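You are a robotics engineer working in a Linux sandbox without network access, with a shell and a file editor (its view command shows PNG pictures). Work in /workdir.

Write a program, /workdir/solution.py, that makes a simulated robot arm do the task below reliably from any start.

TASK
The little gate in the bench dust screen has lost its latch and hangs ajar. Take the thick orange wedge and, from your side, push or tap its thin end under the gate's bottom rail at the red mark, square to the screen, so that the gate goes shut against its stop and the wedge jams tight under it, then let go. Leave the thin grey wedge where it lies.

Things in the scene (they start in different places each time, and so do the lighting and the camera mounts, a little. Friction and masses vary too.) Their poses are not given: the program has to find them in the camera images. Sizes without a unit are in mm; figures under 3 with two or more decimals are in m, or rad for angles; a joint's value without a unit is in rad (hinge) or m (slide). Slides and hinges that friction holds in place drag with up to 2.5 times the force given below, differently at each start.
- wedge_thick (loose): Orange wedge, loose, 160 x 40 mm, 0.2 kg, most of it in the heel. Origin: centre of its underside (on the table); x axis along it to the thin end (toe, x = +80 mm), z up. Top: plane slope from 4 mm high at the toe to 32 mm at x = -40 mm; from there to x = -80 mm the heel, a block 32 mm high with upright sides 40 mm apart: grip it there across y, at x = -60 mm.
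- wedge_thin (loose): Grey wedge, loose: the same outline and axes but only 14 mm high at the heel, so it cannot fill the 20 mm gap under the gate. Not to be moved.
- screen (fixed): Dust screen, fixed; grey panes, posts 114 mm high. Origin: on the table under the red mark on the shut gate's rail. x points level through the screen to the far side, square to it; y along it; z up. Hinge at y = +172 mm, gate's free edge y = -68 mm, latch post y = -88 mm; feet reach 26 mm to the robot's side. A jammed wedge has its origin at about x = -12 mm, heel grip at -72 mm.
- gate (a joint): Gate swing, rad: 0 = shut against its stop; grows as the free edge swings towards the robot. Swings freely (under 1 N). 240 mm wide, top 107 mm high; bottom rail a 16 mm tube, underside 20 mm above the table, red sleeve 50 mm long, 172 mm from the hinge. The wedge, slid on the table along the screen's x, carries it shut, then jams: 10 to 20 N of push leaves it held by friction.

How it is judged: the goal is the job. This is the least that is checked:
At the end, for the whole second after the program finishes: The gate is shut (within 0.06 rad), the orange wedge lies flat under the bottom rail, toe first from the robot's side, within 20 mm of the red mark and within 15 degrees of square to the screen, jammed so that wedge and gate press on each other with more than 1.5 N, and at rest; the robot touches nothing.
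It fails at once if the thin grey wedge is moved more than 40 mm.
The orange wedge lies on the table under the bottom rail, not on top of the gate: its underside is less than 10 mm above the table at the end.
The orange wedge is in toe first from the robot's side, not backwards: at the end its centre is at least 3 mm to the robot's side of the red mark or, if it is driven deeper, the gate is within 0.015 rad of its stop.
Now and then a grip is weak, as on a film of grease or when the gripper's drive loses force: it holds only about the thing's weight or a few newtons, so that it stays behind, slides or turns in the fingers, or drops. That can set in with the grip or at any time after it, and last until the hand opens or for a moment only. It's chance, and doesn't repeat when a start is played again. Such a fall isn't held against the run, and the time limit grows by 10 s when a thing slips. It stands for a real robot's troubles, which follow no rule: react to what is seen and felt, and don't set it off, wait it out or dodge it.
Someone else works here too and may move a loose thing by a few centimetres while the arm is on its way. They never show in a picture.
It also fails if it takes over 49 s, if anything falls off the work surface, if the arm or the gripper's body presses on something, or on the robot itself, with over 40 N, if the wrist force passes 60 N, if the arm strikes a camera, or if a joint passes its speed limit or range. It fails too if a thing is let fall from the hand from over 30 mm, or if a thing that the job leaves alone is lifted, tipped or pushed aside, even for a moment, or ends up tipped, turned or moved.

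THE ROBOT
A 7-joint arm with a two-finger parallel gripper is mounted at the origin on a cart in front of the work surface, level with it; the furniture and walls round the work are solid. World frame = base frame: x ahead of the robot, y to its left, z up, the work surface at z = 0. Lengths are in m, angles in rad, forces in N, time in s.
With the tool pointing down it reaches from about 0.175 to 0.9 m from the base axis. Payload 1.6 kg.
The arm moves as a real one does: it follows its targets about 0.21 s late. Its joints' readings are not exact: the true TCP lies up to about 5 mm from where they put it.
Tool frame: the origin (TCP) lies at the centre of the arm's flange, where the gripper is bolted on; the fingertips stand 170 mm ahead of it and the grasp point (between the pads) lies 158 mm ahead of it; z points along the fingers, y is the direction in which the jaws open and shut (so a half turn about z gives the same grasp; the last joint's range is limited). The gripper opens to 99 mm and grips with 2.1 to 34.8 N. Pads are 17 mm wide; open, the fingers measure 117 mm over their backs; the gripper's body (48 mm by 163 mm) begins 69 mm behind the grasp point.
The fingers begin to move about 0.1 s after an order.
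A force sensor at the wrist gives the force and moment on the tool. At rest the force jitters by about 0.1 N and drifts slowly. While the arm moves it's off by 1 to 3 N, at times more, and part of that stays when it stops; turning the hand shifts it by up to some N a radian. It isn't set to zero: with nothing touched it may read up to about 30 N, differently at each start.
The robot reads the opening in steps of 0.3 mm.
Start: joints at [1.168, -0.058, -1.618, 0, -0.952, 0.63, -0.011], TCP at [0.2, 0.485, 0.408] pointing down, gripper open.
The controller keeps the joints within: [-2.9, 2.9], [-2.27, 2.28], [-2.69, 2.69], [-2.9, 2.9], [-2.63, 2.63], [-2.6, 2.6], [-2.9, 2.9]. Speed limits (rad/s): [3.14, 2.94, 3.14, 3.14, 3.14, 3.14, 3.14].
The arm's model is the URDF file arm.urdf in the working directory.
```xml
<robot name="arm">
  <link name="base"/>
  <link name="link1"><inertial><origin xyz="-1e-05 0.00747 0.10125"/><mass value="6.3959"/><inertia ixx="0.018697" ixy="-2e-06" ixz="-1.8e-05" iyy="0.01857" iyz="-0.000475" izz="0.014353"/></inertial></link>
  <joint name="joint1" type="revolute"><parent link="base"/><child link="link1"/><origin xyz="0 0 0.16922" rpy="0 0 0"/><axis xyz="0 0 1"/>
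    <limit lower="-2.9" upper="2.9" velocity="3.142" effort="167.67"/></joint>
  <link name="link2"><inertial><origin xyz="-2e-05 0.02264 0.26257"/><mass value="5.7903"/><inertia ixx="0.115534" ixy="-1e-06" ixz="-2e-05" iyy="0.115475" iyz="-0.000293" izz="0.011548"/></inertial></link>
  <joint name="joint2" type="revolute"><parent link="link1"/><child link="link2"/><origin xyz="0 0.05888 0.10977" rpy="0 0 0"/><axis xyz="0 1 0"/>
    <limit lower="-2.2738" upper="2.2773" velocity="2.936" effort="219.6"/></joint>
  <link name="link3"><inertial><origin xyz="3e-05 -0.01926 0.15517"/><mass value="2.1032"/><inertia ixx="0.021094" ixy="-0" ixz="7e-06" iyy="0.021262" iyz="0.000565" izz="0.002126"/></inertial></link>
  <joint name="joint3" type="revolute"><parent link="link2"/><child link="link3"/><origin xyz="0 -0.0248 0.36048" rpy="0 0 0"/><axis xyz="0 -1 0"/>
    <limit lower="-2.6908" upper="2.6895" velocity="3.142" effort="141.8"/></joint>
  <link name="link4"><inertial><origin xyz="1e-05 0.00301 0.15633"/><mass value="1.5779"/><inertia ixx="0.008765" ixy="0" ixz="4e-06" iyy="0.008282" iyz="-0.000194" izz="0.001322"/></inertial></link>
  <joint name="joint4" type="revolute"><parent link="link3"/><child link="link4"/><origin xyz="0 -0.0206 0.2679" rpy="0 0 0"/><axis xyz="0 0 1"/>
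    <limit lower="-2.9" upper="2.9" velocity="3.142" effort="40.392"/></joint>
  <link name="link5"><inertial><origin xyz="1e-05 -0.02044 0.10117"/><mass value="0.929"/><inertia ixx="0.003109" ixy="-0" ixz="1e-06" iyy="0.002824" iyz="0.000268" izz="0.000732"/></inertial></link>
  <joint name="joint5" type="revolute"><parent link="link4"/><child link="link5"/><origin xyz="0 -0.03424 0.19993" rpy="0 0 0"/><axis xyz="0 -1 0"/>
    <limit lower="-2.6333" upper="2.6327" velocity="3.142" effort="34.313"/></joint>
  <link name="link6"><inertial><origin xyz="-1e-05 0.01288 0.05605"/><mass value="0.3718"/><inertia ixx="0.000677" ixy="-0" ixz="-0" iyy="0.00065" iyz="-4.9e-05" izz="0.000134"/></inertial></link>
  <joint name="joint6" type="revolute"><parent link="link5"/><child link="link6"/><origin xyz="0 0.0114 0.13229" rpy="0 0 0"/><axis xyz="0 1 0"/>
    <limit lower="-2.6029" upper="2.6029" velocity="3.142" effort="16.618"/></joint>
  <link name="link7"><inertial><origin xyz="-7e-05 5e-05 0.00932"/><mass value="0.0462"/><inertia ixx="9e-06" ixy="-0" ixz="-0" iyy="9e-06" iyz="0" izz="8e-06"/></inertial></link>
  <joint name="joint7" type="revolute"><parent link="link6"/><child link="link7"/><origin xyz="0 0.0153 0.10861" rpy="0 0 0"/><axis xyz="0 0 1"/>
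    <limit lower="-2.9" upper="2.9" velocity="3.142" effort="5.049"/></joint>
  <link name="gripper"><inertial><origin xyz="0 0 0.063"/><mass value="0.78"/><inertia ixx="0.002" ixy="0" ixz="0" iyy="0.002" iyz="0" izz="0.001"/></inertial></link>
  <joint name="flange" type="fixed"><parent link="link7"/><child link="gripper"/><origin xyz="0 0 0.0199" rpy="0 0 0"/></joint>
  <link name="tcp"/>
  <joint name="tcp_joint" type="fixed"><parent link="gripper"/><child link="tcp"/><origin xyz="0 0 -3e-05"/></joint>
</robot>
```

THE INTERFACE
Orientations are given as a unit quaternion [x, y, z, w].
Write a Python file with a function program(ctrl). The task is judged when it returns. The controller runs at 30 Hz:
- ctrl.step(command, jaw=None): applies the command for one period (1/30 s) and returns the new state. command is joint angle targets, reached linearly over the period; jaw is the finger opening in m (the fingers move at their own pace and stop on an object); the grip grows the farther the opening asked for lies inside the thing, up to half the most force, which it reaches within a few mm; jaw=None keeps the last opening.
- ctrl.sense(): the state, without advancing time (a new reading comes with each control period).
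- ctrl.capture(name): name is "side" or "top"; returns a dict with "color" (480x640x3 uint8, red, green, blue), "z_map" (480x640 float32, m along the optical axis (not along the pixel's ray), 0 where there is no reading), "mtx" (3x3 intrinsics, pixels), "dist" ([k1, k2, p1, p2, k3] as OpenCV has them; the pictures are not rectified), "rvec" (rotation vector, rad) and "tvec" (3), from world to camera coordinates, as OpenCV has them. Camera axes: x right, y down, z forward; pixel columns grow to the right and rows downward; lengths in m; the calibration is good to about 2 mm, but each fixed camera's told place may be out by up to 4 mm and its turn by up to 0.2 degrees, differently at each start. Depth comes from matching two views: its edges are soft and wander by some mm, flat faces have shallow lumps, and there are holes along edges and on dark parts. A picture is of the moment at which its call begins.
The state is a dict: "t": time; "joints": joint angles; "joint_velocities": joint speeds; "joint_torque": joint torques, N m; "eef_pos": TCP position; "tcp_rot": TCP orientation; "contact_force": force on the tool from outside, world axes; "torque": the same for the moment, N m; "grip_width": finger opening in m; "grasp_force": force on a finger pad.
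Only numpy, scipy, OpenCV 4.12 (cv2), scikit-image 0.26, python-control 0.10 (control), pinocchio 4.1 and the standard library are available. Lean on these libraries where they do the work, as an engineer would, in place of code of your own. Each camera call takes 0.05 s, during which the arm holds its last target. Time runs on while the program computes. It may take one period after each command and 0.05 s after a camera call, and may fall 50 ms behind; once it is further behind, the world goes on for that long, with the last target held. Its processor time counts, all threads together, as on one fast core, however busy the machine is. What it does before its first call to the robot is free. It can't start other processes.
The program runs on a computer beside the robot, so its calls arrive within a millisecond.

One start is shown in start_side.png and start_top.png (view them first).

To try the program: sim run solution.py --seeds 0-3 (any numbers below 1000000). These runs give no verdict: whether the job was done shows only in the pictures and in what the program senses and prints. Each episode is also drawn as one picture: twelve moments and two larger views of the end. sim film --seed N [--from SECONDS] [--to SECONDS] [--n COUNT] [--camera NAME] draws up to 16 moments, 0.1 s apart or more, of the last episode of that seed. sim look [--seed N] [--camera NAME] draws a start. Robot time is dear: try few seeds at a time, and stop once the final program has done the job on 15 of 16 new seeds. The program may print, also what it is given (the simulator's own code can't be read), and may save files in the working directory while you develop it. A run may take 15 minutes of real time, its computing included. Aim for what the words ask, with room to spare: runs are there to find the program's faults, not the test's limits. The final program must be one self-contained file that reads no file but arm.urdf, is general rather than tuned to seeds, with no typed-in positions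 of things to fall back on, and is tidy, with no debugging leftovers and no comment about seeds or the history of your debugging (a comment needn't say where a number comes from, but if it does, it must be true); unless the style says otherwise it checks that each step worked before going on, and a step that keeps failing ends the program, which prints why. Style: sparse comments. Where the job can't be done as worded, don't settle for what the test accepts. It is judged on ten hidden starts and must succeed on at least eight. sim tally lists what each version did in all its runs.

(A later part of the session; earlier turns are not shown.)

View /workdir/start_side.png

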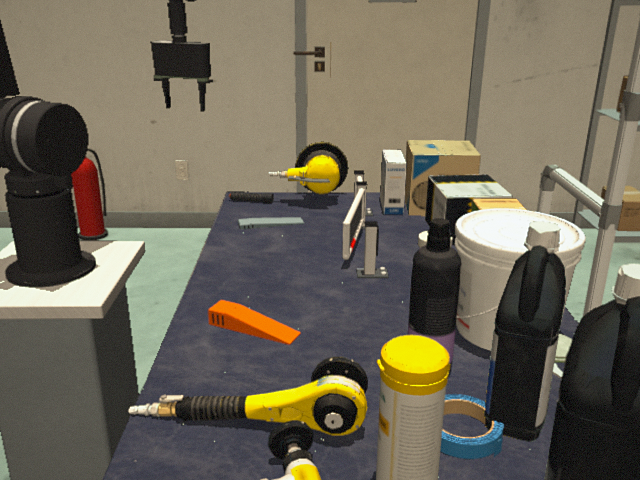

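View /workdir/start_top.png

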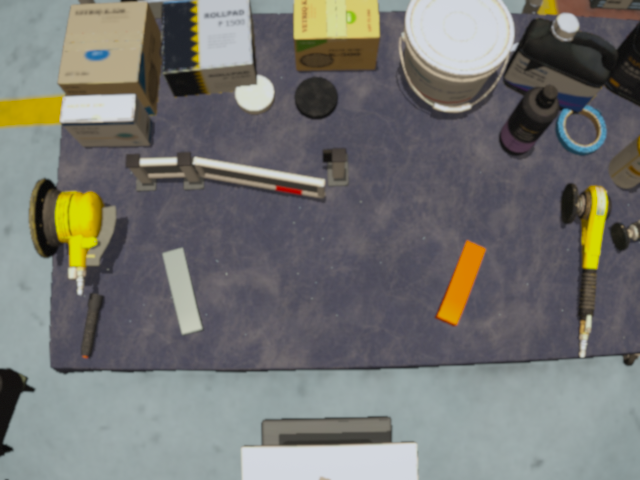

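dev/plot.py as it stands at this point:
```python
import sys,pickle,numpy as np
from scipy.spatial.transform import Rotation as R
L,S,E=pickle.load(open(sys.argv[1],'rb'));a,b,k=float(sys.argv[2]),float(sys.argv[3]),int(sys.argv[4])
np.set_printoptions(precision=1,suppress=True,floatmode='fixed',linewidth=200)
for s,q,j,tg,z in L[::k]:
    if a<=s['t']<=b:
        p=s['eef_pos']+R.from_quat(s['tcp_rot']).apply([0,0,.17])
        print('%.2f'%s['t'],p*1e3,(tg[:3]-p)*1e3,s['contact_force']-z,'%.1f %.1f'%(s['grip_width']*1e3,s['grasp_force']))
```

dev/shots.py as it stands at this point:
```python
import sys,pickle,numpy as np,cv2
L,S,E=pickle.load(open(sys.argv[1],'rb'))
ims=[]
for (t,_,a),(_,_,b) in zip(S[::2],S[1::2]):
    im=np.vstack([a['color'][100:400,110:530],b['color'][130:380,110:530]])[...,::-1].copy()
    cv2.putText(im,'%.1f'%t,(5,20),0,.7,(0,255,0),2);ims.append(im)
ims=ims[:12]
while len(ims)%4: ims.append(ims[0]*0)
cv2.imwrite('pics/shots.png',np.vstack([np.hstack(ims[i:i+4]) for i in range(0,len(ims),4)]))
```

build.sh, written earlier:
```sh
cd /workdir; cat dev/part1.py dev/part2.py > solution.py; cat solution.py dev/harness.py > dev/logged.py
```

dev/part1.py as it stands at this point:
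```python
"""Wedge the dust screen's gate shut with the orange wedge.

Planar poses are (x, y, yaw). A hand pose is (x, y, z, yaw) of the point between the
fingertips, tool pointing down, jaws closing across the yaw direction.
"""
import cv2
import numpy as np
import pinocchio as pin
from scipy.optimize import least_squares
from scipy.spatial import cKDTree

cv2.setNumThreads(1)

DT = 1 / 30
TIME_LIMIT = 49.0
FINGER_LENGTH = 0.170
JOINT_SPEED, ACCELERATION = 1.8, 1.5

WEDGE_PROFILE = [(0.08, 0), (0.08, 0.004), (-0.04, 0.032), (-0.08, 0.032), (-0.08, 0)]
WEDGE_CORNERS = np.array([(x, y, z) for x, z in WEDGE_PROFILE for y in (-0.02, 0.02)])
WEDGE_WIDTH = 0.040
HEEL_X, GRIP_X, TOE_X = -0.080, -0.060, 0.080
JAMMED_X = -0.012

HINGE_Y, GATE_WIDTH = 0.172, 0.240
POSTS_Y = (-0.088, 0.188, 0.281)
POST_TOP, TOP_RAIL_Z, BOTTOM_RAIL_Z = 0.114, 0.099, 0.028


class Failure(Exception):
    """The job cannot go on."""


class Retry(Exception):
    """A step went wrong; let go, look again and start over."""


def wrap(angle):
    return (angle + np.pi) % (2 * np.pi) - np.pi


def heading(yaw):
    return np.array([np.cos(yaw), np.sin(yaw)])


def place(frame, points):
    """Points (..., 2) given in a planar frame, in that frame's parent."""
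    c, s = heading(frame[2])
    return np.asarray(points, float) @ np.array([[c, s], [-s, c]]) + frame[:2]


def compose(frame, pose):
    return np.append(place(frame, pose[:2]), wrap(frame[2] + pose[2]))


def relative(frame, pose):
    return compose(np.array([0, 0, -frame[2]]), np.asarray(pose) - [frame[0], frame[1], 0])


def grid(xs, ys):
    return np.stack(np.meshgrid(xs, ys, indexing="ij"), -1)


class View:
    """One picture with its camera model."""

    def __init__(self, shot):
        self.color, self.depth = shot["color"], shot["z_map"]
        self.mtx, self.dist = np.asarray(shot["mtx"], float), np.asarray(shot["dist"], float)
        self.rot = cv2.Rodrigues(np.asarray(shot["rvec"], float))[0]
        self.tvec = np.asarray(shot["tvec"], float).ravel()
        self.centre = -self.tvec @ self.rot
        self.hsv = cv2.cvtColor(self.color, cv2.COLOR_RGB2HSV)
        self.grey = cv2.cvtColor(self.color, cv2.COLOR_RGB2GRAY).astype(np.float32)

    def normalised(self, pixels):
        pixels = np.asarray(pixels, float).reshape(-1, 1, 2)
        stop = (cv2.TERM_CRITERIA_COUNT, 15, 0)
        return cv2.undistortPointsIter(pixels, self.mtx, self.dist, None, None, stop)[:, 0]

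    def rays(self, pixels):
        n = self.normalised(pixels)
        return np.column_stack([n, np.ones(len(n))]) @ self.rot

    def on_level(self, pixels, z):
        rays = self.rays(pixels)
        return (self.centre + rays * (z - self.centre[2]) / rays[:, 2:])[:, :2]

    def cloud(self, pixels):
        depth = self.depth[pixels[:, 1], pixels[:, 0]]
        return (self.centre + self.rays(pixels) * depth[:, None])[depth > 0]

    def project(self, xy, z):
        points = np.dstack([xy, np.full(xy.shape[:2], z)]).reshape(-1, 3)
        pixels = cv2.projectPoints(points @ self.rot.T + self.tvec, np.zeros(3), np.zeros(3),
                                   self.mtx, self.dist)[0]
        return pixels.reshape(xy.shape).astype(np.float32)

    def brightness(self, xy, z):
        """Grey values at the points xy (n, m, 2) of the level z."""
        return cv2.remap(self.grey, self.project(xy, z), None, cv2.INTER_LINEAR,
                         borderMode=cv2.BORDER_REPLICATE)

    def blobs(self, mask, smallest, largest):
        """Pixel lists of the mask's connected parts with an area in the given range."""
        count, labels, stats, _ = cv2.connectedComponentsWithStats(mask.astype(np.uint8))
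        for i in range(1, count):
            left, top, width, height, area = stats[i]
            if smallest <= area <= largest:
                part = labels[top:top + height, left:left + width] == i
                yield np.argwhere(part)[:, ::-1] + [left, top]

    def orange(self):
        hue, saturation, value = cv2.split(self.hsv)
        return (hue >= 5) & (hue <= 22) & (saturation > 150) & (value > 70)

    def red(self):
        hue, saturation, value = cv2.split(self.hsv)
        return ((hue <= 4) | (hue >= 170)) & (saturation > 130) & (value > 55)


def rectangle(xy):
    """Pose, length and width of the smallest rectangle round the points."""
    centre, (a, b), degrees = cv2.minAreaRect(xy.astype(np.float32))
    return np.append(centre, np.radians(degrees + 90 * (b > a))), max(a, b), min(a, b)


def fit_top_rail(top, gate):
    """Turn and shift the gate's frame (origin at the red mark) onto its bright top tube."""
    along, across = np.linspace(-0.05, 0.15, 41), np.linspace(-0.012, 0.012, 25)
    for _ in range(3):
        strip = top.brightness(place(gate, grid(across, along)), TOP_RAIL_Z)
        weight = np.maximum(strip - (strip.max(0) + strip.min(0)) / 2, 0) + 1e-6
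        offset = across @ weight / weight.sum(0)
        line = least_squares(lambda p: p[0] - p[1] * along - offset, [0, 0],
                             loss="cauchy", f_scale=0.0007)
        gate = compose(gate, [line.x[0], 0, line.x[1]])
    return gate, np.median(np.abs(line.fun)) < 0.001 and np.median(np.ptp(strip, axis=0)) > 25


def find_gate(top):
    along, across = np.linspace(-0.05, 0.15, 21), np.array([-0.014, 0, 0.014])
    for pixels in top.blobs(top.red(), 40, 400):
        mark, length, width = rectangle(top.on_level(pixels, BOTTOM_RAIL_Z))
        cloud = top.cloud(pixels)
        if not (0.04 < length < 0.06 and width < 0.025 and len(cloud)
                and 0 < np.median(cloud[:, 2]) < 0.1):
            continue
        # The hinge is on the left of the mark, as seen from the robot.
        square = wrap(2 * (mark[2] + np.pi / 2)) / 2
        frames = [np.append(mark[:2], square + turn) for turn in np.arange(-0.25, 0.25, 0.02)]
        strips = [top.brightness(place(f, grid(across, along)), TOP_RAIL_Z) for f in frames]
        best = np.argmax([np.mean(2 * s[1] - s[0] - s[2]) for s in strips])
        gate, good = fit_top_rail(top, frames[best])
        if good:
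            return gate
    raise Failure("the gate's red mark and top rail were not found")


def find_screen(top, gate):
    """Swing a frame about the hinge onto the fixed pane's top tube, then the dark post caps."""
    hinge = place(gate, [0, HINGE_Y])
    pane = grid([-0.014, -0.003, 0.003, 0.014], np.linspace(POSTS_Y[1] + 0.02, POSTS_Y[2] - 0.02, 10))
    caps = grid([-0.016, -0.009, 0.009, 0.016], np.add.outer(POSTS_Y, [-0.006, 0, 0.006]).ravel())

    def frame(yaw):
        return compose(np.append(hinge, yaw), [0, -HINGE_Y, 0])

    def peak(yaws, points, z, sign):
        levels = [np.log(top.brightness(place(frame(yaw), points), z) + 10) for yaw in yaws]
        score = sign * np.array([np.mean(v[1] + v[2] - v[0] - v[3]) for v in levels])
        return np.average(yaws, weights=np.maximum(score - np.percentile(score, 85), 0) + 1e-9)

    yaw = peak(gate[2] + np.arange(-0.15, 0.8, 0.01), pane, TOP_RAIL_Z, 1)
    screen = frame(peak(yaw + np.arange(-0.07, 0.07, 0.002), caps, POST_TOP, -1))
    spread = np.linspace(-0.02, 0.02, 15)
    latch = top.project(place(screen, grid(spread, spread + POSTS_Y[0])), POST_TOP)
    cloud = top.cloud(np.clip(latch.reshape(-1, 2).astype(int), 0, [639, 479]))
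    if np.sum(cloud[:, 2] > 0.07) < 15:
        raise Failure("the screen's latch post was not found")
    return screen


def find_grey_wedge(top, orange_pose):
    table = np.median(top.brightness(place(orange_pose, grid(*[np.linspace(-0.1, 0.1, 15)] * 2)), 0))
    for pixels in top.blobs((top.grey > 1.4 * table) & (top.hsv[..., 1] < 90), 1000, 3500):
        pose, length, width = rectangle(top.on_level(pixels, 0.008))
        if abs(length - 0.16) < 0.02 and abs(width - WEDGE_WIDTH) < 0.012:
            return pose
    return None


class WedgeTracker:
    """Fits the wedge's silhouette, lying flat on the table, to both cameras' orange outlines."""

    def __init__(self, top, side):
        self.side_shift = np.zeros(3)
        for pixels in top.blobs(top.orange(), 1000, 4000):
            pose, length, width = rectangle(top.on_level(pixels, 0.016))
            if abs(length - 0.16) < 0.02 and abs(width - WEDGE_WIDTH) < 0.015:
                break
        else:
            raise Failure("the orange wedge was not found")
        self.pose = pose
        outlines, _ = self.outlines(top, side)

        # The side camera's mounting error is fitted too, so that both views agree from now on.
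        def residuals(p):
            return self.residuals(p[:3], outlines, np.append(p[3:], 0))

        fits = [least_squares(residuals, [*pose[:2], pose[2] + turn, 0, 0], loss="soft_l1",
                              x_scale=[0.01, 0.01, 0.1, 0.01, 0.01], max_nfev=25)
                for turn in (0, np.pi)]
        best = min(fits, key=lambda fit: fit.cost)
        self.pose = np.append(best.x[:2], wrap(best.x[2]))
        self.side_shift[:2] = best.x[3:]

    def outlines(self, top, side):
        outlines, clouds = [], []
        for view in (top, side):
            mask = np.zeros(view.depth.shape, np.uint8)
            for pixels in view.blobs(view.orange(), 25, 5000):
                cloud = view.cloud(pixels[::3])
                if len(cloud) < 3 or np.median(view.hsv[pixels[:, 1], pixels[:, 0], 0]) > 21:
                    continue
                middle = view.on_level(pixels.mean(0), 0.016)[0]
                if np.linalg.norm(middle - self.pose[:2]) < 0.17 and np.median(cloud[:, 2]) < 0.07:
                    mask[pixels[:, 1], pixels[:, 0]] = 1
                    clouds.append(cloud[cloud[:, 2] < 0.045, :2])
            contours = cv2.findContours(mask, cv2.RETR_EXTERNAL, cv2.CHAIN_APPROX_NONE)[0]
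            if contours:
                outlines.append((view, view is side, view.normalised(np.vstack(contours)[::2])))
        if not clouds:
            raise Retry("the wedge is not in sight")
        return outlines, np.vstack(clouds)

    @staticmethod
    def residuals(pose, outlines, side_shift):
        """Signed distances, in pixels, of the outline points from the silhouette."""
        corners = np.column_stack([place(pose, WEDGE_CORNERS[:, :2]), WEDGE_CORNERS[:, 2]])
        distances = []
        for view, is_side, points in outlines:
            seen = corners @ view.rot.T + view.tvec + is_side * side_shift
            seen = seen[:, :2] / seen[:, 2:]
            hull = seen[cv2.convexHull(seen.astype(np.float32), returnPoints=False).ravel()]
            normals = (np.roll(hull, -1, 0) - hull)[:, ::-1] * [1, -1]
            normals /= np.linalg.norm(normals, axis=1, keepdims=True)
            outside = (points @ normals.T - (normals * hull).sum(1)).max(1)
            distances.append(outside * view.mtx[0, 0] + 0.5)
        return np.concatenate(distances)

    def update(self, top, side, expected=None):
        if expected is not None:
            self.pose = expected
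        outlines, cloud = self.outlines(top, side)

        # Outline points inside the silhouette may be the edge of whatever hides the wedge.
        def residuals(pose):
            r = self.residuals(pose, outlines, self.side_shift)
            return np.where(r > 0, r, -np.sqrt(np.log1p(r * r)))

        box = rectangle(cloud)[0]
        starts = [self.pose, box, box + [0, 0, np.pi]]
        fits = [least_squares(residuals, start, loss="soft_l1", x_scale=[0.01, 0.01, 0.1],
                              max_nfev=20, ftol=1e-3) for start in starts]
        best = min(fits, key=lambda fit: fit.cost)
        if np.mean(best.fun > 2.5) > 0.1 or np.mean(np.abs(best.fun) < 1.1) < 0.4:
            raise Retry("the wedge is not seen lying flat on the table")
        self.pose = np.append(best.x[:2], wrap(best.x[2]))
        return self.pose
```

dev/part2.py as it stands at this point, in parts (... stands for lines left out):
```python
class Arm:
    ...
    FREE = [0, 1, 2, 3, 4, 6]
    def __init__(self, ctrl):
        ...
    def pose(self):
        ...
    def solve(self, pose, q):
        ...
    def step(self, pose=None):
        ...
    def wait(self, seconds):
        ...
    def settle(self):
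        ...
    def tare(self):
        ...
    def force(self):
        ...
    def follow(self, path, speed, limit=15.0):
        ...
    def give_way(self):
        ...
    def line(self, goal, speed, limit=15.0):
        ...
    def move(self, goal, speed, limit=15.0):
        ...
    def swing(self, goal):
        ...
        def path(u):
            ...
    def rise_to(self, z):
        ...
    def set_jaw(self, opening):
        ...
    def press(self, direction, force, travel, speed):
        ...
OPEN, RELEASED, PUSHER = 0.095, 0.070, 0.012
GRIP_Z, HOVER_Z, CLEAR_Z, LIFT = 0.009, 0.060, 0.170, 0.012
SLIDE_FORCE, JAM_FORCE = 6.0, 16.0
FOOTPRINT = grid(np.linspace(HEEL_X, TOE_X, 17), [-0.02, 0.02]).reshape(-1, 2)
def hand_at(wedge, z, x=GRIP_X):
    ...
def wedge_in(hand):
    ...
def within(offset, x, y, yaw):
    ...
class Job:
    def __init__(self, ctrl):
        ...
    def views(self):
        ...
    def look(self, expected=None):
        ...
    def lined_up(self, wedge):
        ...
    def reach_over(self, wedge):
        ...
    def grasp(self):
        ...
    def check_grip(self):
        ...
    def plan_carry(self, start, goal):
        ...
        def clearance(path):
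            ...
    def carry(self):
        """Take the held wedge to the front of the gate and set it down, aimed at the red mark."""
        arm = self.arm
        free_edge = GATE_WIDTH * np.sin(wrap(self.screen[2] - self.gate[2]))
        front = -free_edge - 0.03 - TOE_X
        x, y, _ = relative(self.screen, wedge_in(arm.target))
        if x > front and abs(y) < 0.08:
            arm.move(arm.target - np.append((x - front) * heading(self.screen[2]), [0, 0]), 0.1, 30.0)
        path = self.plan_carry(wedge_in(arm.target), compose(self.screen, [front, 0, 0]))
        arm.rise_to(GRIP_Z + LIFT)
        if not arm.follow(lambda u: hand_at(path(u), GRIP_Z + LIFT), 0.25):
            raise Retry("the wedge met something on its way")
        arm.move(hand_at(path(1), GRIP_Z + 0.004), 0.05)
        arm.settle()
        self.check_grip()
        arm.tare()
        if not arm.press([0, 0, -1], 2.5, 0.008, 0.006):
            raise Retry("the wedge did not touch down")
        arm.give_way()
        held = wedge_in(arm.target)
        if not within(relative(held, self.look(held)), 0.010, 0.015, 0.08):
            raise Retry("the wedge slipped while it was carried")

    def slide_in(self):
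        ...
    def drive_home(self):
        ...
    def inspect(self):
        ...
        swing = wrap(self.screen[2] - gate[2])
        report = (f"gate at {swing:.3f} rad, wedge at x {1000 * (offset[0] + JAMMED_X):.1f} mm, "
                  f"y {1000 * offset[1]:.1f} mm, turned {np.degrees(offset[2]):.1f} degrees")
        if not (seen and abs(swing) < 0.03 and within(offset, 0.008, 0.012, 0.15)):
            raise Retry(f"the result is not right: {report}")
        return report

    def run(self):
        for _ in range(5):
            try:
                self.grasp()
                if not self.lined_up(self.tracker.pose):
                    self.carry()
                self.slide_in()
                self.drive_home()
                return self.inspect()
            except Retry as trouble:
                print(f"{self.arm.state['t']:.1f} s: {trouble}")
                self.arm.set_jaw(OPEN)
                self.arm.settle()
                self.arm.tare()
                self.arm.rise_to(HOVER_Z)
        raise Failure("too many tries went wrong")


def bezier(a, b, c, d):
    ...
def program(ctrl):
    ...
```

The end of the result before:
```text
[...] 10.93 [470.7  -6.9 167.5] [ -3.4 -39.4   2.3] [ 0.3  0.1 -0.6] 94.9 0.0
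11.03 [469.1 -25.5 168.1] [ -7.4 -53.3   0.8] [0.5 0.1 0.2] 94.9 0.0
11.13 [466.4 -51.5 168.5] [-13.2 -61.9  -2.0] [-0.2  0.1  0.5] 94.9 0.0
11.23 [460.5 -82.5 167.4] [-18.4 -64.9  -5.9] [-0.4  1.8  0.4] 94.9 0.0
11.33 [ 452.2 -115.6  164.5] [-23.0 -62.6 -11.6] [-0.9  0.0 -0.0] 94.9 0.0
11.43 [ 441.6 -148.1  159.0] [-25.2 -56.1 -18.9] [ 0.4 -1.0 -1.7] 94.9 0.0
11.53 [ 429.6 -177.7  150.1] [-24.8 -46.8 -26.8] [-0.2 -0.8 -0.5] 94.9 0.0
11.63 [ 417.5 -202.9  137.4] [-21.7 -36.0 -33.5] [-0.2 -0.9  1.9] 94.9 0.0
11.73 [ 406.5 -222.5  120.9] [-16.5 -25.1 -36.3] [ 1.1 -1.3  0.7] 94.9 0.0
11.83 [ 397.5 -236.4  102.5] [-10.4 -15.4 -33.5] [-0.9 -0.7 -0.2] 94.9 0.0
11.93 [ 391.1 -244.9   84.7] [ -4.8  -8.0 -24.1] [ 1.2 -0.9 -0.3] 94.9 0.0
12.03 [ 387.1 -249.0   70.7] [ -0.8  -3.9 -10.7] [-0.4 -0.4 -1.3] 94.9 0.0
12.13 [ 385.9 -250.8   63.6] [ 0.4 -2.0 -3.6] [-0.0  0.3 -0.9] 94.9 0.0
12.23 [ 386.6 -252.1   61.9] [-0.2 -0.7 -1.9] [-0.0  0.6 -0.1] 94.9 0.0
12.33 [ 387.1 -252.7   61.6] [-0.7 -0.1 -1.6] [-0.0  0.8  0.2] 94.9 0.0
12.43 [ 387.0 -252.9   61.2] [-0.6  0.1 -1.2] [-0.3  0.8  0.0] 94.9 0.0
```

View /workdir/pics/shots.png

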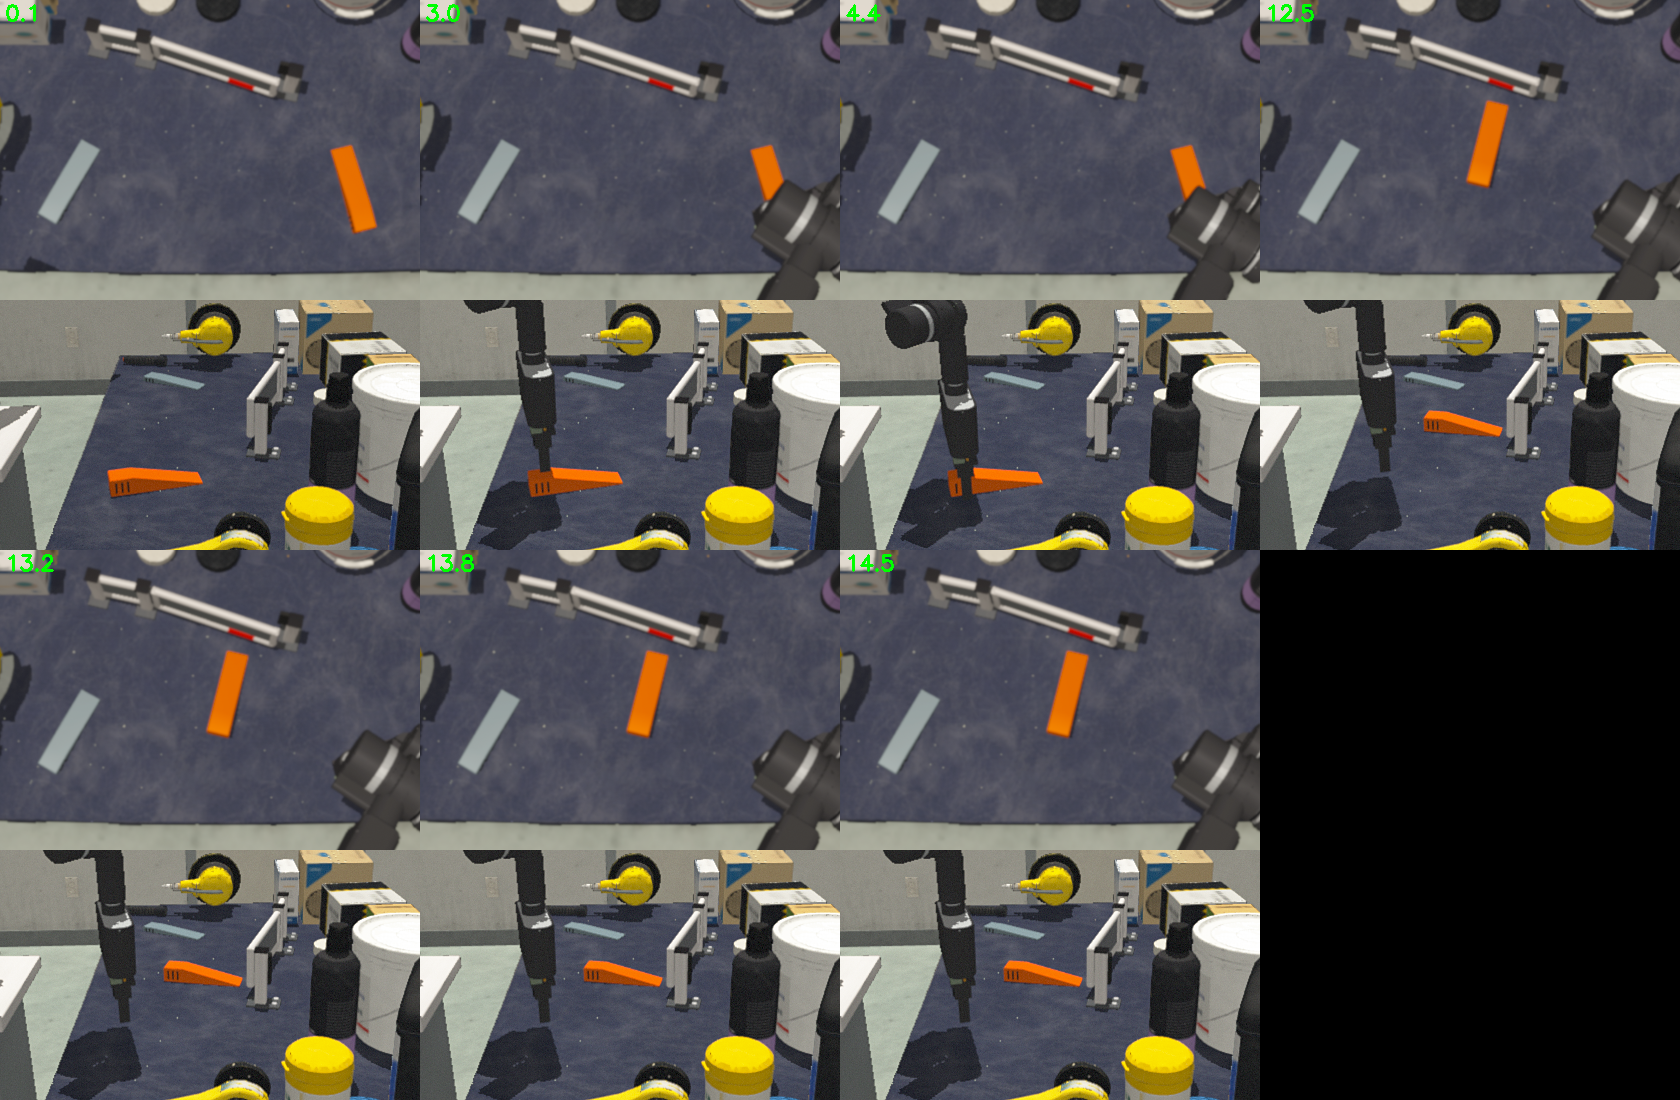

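```bash
cd /workdir; python3 - <<'E'
s=open('dev/part1.py').read()
a=s.index('    def outlines');b=s.index('    @staticmethod')
s=s[:a]+'''    @staticmethod
    def outlines(top, side):
        """Outline points of the largest low orange patch and of the patches next to it."""
        patches = []
        for view in (top, side):
            for pixels in view.blobs(view.orange(), 25, 5000):
                cloud = view.cloud(pixels[::3])
                hue = np.median(view.hsv[pixels[:, 1], pixels[:, 0], 0])
                if len(cloud) > 3 and hue <= 21 and -0.02 < np.median(cloud[:, 2]) < 0.045:
                    patches.append((view, pixels, cloud[cloud[:, 2] < 0.045, :2]))
        if not patches:
            raise Retry("the wedge is not in sight")
        anchor = np.median(max(patches, key=lambda patch: len(patch[1]))[2], axis=0)
        patches = [p for p in patches if np.linalg.norm(np.median(p[2], axis=0) - anchor) < 0.13]
        outlines = []
        for view, pixels, _ in patches:
            mask = np.zeros(view.depth.shape, np.uint8)
            mask[pixels[:, 1], pixels[:, 0]] = 1
            contour = cv2.findContours(mask, cv2.RETR_EXTERNAL, cv2.CHAIN_APPROX_NONE)[0][0]
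            outlines.append((view, view is side, view.normalised(contour[::2])))
        return outlines, np.vstack([patch[2] for patch in patches])

'''+s[b:]
open('dev/part1.py','w').write(s)
s=open('dev/part2.py').read()
s=s.replace('''        if not arm.press([0, 0, -1], 2.5, 0.008, 0.006):
            raise Retry("the wedge did not touch down")
''','''        arm.press([0, 0, -1], 2.5, 0.006, 0.006)
''')
s=s.replace('''        for _ in range(5):
            try:
''','''        for attempt in range(5):
            try:
                if attempt:
                    self.recover()
''')
s=s.replace('''                self.arm.set_jaw(OPEN)
                self.arm.settle()
                self.arm.tare()
                self.arm.rise_to(HOVER_Z)
''','')
s=s.replace('''    def run(self):''','''    def recover(self):
        arm = self.arm
        arm.settle()
        arm.set_jaw(OPEN)
        arm.tare()
        arm.rise_to(HOVER_Z)
        arm.settle()
        self.look()

    def run(self):''')
open('dev/part2.py','w').write(s)
E
sh dev/build.sh; sim run dev/logged.py --seeds 0;python3 dev/plot.py data/log_214697.pkl 4.5 19 3;python3 dev/shots.py data/log_214697.pkl
```

View /workdir/pics/shots.png

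```text
seed 0: ran (24.46 s, 0.66 s of it while the program computed)
  peaks (forces smoothed over 0.04 s; joint_speed as a share of its limit): {'wrist_N': 22.71, 'joint_speed': 0.43}
  printed:
       look 3.4 seat [-151.3 -244.2   27.1] hand [-0.4 -0.2  0.3]
       look 4.8 seat [-151.3 -244.1   27. ] hand [-0.1  0.2 -0.1]
       look 8.9 seat [-120.     1.3    1.5] hand [3.  1.3 1.5]
       look 11.5 seat [-18.3  -0.6   2.2] hand [3.7 0.1 2.2]
    Done: gate at -0.003 rad, wedge at x -12.3 mm, y -0.0 mm, turned 0.9 degrees
    /workdir/data/log_214697.pkl [(0.0, 'grasp'), (5.3, 'carry'), (8.9, 'slide_in'), (11.5, 'drive_home'), (20.5, 'inspect')] [ 0.661 -0.04  -0.237]
seed 0 drawn, picture: /workdir/pics/film_10_0.png
1 run
4.58 [ 386.4 -253.0   10.7] [ 0.4 -0.2 -1.7] [-0.0  0.2 -0.3] 94.9 0.0
4.67 [ 386.7 -253.2    9.8] [ 0.1 -0.1 -0.8] [-0.2  0.1 -0.2] 94.9 0.0
4.78 [ 387.0 -253.4    9.7] [-0.2  0.1 -0.7] [-0.2 -0.0  0.0] 94.9 0.0
4.97 [ 386.9 -253.4    9.4] [-0.2  0.1 -0.4] [-0.2  0.1 -0.2] 94.9 0.0
5.08 [ 386.9 -253.3    9.2] [-0.1  0.0 -0.2] [-0.1  0.0 -0.2] 78.3 0.0
5.17 [ 386.8 -253.3    9.1] [-0.1  0.0 -0.1] [-0.3 -0.0 -0.1] 52.8 0.0
5.28 [ 386.5 -253.2    9.0] [ 0.2 -0.1  0.0] [-0.8  0.6  1.8] 39.9 17.3
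5.38 [ 386.6 -253.2    9.0] [ 0.1 -0.1  0.7] [-0.8  0.8  1.9] 39.9 17.3
5.47 [ 386.6 -253.2    9.0] [ 0.1 -0.1  7.2] [ 0.4  0.2 -0.6] 39.9 17.3
5.58 [ 385.3 -252.3   10.5] [ 1.4 -0.9 10.5] [-0.4  0.4 -2.8] 39.9 17.3
5.67 [ 386.0 -252.8   15.6] [ 0.8 -0.4  5.4] [ 0.4  0.1 -1.9] 39.9 17.3
5.78 [ 387.4 -253.7   19.7] [-0.2  1.6  1.3] [ 0.1 -0.2 -1.9] 39.9 17.3
5.88 [ 387.2 -253.4   20.8] [1.1 5.5 0.2] [-0.0 -0.1 -2.4] 39.9 17.3
5.97 [ 387.8 -251.3   21.0] [ 3.4 12.8 -0.0] [ 0.1 -0.6 -2.0] 39.9 17.3
6.08 [ 389.4 -245.4   20.9] [ 6.7 23.1  0.1] [-0.2  0.2 -2.3] 39.9 17.3
6.17 [ 392.7 -234.5   20.7] [10.8 35.6  0.3] [-0.9 -0.9 -1.3] 39.9 17.3
6.28 [ 398.2 -217.5   20.8] [14.6 48.3  0.2] [-1.4 -0.8 -2.3] 39.9 17.3
6.38 [ 405.9 -194.1   21.0] [17.7 58.6 -0.0] [ 0.2 -0.9 -2.8] 39.9 17.3
6.47 [ 415.6 -165.3   21.3] [19.4 64.6 -0.3] [-0.9 -0.4 -2.2] 39.9 17.3
6.58 [ 426.4 -133.2   21.5] [19.5 65.2 -0.5] [-0.7 -1.0 -2.2] 39.9 17.3
6.67 [ 436.6 -100.1   21.4] [18.8 59.9 -0.4] [ 0.5 -0.3 -1.8] 39.9 17.3
6.78 [446.5 -69.2  21.3] [16.2 50.1 -0.3] [-0.2 -0.0 -2.7] 39.9 17.3
6.88 [455.1 -43.0  21.2] [12.4 37.7 -0.2] [ 1.0  0.2 -1.1] 39.9 17.3
6.97 [461.5 -22.7  20.9] [ 8.7 24.8  0.1] [ 0.4  0.6 -1.8] 39.9 17.3
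7.08 [465.7  -8.9  20.6] [ 5.4 13.9  0.4] [ 0.2  0.5 -1.8] 39.9 17.3
7.17 [468.2  -0.8  20.5] [3.1 6.4 0.5] [-0.1  0.7 -2.2] 39.9 17.3
7.28 [469.7   2.9  20.6] [1.7 2.7 0.0] [ 0.2 -0.0 -2.8] 39.9 17.3
7.38 [470.6   4.3  20.8] [ 0.7  1.3 -3.8] [ 0.3 -0.1 -2.3] 39.9 17.3
7.47 [471.8   4.8  19.9] [-0.4  0.9 -6.6] [ 0.2 -0.1 -2.3] 39.9 17.3
7.58 [472.1   5.1  17.2] [-0.7  0.6 -4.2] [ 0.5  0.2 -2.8] 39.9 17.3
7.67 [471.1   5.2  14.2] [ 0.3  0.4 -1.2] [-0.3  0.0 -2.7] 39.9 17.3
7.78 [470.9   5.4  13.2] [ 0.4  0.3 -0.2] [ 0.1  0.2 -2.6] 39.9 17.3
7.88 [471.4   5.4  13.2] [-0.0  0.2 -0.4] [0.1 0.1 0.1] 39.9 17.3
7.97 [471.5   5.5  13.2] [-0.1  0.1 -0.9] [-0.1 -0.2  0.1] 39.9 17.3
8.07 [471.6   5.6  13.0] [-0.3  0.1 -1.3] [0.2 0.1 0.2] 39.9 17.3
8.18 [471.5   5.6  12.3] [-0.1  0.1 -1.2] [-0.1  0.0  0.2] 39.9 17.3
8.28 [471.4   5.6  11.7] [-0.0  0.0 -1.0] [-0.0 -0.2  0.2] 39.9 17.3
8.38 [471.3   5.6  11.1] [ 0.0  0.0 -1.0] [-0.2 -0.5  0.2] 39.9 17.3
8.47 [471.4   5.6  10.6] [ 0.0  0.0 -1.0] [-0.3 -0.4  0.5] 39.9 17.3
8.57 [471.4   5.6  10.1] [-0.0  0.0 -1.0] [-0.1 -0.3  0.2] 39.9 17.3
8.68 [471.4   5.6   9.6] [-0.0  0.0 -1.0] [-0.2 -0.4  0.1] 39.9 17.3
8.78 [471.4   5.6   9.1] [-0.1  0.1 -1.1] [ 0.5 -0.5  1.4] 39.9 17.3
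8.88 [471.5   5.6   9.0] [-0.0 -0.0 -0.0] [-1.5 -0.9  7.0] 39.9 17.3
9.07 [471.5   5.6   9.0] [ 0.3 -0.1 -0.0] [-0.5  0.2  1.8] 39.9 17.3
9.18 [471.5   5.6   9.0] [ 1.9 -0.5 -0.0] [-0.7  0.1  0.9] 39.9 17.3
9.28 [471.5   5.6   9.0] [ 4.8 -1.3 -0.0] [-3.2  0.8  3.3] 39.9 17.3
9.38 [471.5   5.6   8.9] [ 8.8 -2.2  0.0] [-7.3  2.0  8.2] 39.9 17.3
9.47 [474.7   5.0   9.0] [10.6 -2.9  0.0] [-4.3  1.7  4.5] 39.9 17.3
9.57 [478.7   4.1   8.9] [12.5 -3.5  0.0] [-4.4  2.0  4.3] 39.9 17.3
9.68 [483.5   2.9   8.9] [14.1 -3.9  0.1] [-4.4  1.4  5.0] 39.9 17.3
9.78 [489.3   1.4   8.9] [15.3 -4.3  0.1] [-4.6  2.1  4.3] 39.9 17.3
9.88 [495.8  -0.2   8.9] [16.2 -4.5  0.1] [-4.7  2.1  4.0] 39.9 17.3
9.97 [503.0  -1.9   8.9] [16.7 -4.7  0.1] [-4.9  2.1  3.1] 39.9 17.3
10.07 [510.6  -3.8   8.9] [16.7 -4.8  0.1] [-3.6  2.5  2.7] 39.9 17.3
10.18 [518.1  -5.7   8.9] [16.9 -4.9  0.1] [-4.0  2.3  3.0] 39.9 17.3
10.28 [525.8  -7.6   8.8] [16.7 -4.8  0.1] [-4.6  1.4  3.7] 39.9 17.3
10.38 [533.4  -9.5   8.8] [16.3 -4.8  0.1] [-3.7  1.7  2.7] 39.9 17.3
10.47 [540.8 -11.3   8.8] [15.6 -4.6  0.1] [-3.5  2.1  3.5] 39.9 17.3
10.57 [547.8 -13.1   8.8] [14.6 -4.4  0.2] [-4.3  1.7  4.4] 39.9 17.3
10.68 [554.4 -14.8   8.8] [13.2 -4.0  0.2] [-3.7  1.6  4.3] 39.9 17.3
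10.78 [560.3 -16.3   8.8] [11.7 -3.7  0.2] [-4.7  1.5  4.0] 39.9 17.3
10.88 [565.4 -17.6   8.7] [ 9.9 -3.2  0.2] [-4.7  1.8  4.4] 39.9 17.3
10.97 [568.6 -18.4   8.7] [ 8.7 -2.9  0.2] [-8.5  3.4 10.0] 39.9 17.3
11.07 [570.3 -18.9   8.7] [-1.3  0.3  0.0] [-9.0  1.5 11.6] 39.9 17.3
11.18 [571.1 -18.9   8.7] [-2.1  0.3  0.0] [ 0.3  0.9 -3.8] 43.0 0.0
11.28 [570.6 -18.8   8.3] [-1.7  0.3  0.4] [ 0.4  0.6 -3.5] 63.2 0.0
11.38 [569.9 -18.8   8.3] [-0.9  0.2  0.4] [ 0.7  0.4 -3.7] 69.1 0.0
11.47 [569.5 -18.8   8.6] [-0.6  0.2  0.1] [ 0.9  0.7 -3.9] 70.0 0.0
11.68 [569.1 -18.7   8.6] [-2.1  0.4  0.1] [ 1.0  0.4 -3.3] 70.0 0.0
11.78 [568.1 -18.4   8.2] [-9.4  1.3  0.5] [ 1.4  0.4 -3.3] 70.0 0.0
11.88 [563.4 -17.6   8.0] [-16.1   2.1   0.9] [ 0.9  0.1 -3.8] 70.0 0.0
11.97 [555.2 -16.5   8.3] [-18.8   2.5   0.6] [ 1.5  0.0 -3.8] 70.0 0.0
12.07 [545.3 -15.2   9.0] [-15.4   2.0  -0.0] [ 1.3  1.0 -3.6] 70.0 0.0
12.18 [537.1 -14.0   9.9] [-7.6  0.9 -0.9] [ 0.8  0.7 -3.9] 70.0 0.0
12.28 [532.8 -13.4  10.3] [-3.3  0.3 -1.3] [ 0.5  1.2 -3.4] 60.8 0.0
12.38 [531.2 -13.2   9.9] [-1.8  0.1 -0.9] [ 0.8  1.0 -3.4] 36.5 0.0
12.47 [530.3 -13.2   9.1] [-0.8  0.1 -0.1] [ 0.8  0.9 -3.2] 16.0 0.0
12.57 [529.7 -13.2   8.6] [-0.2  0.1  0.4] [ 1.2  1.0 -3.3] 12.6 0.0
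12.68 [529.4 -13.1   8.5] [0.1 0.0 0.5] [ 1.1  0.8 -3.5] 12.0 0.0
12.78 [529.4 -13.1   8.7] [ 1.1 -0.2  0.3] [-0.0  0.1 -0.1] 12.0 0.0
12.88 [529.6 -13.1   8.8] [ 4.6 -0.9  0.2] [-0.2  0.1 -0.0] 12.0 0.0
12.97 [531.7 -13.2   9.2] [ 4.7 -1.3 -0.2] [ 0.2 -0.4  0.3] 12.0 0.0
13.07 [534.7 -13.5   9.3] [ 2.4 -1.1 -0.3] [0.4 0.0 0.1] 12.0 0.0
13.18 [536.1 -13.9   8.8] [ 1.8 -0.9  0.2] [-0.2 -0.0  0.1] 12.0 0.0
13.28 [536.9 -14.3   8.7] [ 1.8 -0.6  0.3] [-0.4 -0.2 -0.5] 12.0 0.0
13.38 [537.8 -14.6   8.9] [ 1.7 -0.5  0.1] [-0.3 -0.0 -0.1] 12.0 0.0
13.47 [538.7 -14.8   9.1] [ 1.5 -0.4 -0.1] [-1.5  0.3  0.1] 12.0 0.5
13.57 [538.7 -14.9   9.0] [ 2.2 -0.5  0.0] [-3.2  1.5  2.8] 12.0 1.5
13.68 [538.7 -15.0   8.9] [ 2.8 -0.5  0.1] [-5.4  2.4  5.0] 12.0 2.6
13.78 [539.2 -15.2   8.9] [ 2.8 -0.4  0.1] [-5.6  1.1  5.3] 12.0 2.7
13.88 [539.8 -15.4   8.9] [ 2.7 -0.3  0.1] [-5.8  1.1  5.4] 12.0 2.7
13.97 [540.4 -15.5   9.0] [ 2.6 -0.3  0.0] [-6.1  1.0  5.7] 12.0 2.7
14.07 [540.8 -15.6   9.0] [ 2.7 -0.3  0.0] [-5.7  1.0  5.5] 12.0 2.7
14.18 [541.2 -15.8   8.9] [ 2.8 -0.2  0.1] [-5.9  1.0  5.4] 12.0 2.7
14.28 [541.8 -15.8   8.9] [ 2.7 -0.3  0.1] [-5.8  0.7  5.3] 12.0 2.7
14.38 [542.2 -15.9   8.9] [ 2.7 -0.3  0.1] [-5.8  0.6  5.5] 12.0 2.7
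14.47 [542.8 -16.0   8.9] [ 2.7 -0.3  0.1] [-5.7  0.6  5.4] 12.0 2.7
14.57 [543.3 -16.1   8.9] [ 2.7 -0.3  0.1] [-5.8  0.5  5.4] 12.0 2.7
14.68 [543.8 -16.2   9.0] [ 2.7 -0.3  0.0] [-5.7  0.7  5.1] 12.0 2.7
14.78 [544.2 -16.3   8.9] [ 2.8 -0.3  0.1] [-5.6  0.6  5.3] 12.0 2.8
14.88 [544.8 -16.4   8.9] [ 2.7 -0.3  0.1] [-5.7  0.5  5.1] 12.0 2.8
14.97 [545.2 -16.5   8.9] [ 2.8 -0.3  0.1] [-5.8  0.8  5.2] 12.0 2.8
15.07 [545.7 -16.6   8.9] [ 2.8 -0.3  0.1] [-5.9  0.7  5.5] 12.0 2.8
15.18 [546.2 -16.7   8.9] [ 2.8 -0.3  0.1] [-6.0  0.7  5.5] 12.0 2.8
15.28 [546.7 -16.8   8.9] [ 2.7 -0.3  0.1] [-5.8  0.5  5.3] 12.0 2.8
15.38 [547.2 -16.9   8.9] [ 2.8 -0.3  0.1] [-5.8  0.4  5.4] 12.0 2.8
15.47 [547.7 -17.0   8.9] [ 2.8 -0.3  0.1] [-5.9  0.5  5.3] 12.0 2.8
15.57 [548.1 -17.2   8.9] [ 2.8 -0.2  0.1] [-6.0  0.3  5.5] 12.0 2.8
15.68 [548.6 -17.2   8.9] [ 2.9 -0.3  0.1] [-5.4  0.5  5.3] 12.0 2.8
15.78 [549.1 -17.3   8.9] [ 2.9 -0.3  0.1] [-5.7  0.8  5.2] 12.0 2.8
15.88 [549.6 -17.4   8.9] [ 2.9 -0.3  0.1] [-5.8  0.7  5.4] 12.0 2.8
15.97 [550.1 -17.5   8.9] [ 2.9 -0.3  0.1] [-6.0  1.1  5.3] 12.0 2.9
16.07 [550.6 -17.6   8.9] [ 2.9 -0.3  0.1] [-5.9  0.8  5.6] 12.0 2.9
16.18 [551.1 -17.8   8.9] [ 2.9 -0.2  0.1] [-6.0  0.8  5.5] 12.0 2.9
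16.27 [551.6 -17.9   8.9] [ 2.9 -0.2  0.1] [-6.0  0.7  5.5] 12.0 2.9
16.38 [552.1 -17.9   8.9] [ 2.9 -0.3  0.1] [-6.3  0.5  5.5] 12.0 2.9
16.48 [552.6 -18.1   8.9] [ 2.9 -0.2  0.1] [-6.1  0.8  5.5] 12.0 2.9
16.57 [553.0 -18.2   8.9] [ 2.9 -0.2  0.1] [-6.1  0.7  5.5] 12.0 2.9
16.68 [553.4 -18.2   8.9] [ 3.0 -0.2  0.1] [-6.2  0.9  5.7] 12.0 2.9
16.77 [553.9 -18.3   8.9] [ 2.9 -0.3  0.1] [-6.3  0.8  5.5] 12.0 3.0
16.88 [554.4 -18.4   8.9] [ 3.0 -0.3  0.1] [-6.0  0.7  5.7] 12.0 3.0
16.98 [554.8 -18.5   8.9] [ 3.0 -0.3  0.1] [-6.3  0.5  5.6] 12.0 3.0
17.07 [555.3 -18.6   8.9] [ 3.1 -0.2  0.1] [-6.2  0.6  5.9] 12.0 3.0
17.18 [555.7 -18.7   8.9] [ 3.1 -0.3  0.1] [-6.4  0.6  6.0] 12.0 3.1
17.27 [555.9 -18.8   8.9] [ 3.3 -0.3  0.1] [-7.1  1.2  6.8] 12.0 3.5
17.38 [555.9 -18.8   8.8] [ 3.8 -0.4  0.2] [-8.1  1.4  7.6] 12.0 4.0
17.48 [556.0 -18.8   8.8] [ 4.1 -0.4  0.2] [-9.0  2.0  8.5] 12.0 4.5
17.57 [556.0 -18.8   8.8] [ 4.4 -0.5  0.2] [-9.9  2.0  9.2] 12.0 4.9
17.68 [556.0 -18.8   8.8] [ 4.7 -0.5  0.2] [-10.6   2.4   9.8] 12.0 5.3
17.77 [556.0 -18.9   8.8] [ 5.0 -0.5  0.2] [-11.1   2.8  10.6] 12.0 5.6
17.88 [555.9 -18.9   8.8] [ 5.2 -0.5  0.2] [-11.7   3.1  11.1] 12.0 5.9
17.98 [556.0 -18.9   8.8] [ 5.3 -0.6  0.2] [-11.8   2.7  11.3] 12.0 5.9
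18.07 [556.0 -18.9   8.8] [ 5.5 -0.6  0.2] [-12.3   3.3  12.1] 12.0 6.3
18.18 [556.1 -18.9   8.8] [ 5.6 -0.7  0.2] [-12.6   3.5  12.3] 12.0 6.5
18.27 [556.0 -18.9   8.8] [ 5.8 -0.7  0.2] [-13.1   3.6  12.6] 12.0 6.7
18.38 [556.0 -18.9   8.8] [ 5.9 -0.7  0.2] [-13.4   3.8  13.1] 12.0 6.9
18.48 [556.0 -18.9   8.8] [ 6.0 -0.7  0.2] [-13.5   3.7  13.3] 12.0 7.0
18.57 [556.0 -18.9   8.8] [ 6.1 -0.7  0.2] [-13.9   3.9  13.7] 12.0 7.1
18.68 [556.0 -18.9   8.8] [ 6.2 -0.7  0.2] [-14.0   3.9  13.9] 12.0 7.3
18.77 [556.0 -18.9   8.8] [ 6.4 -0.7  0.2] [-14.4   3.9  14.0] 12.0 7.4
18.88 [556.0 -18.9   8.8] [ 6.5 -0.8  0.2] [-14.6   4.0  14.2] 12.0 7.5
18.98 [556.0 -18.9   8.8] [ 6.6 -0.8  0.2] [-14.9   4.0  14.4] 12.0 7.6
```

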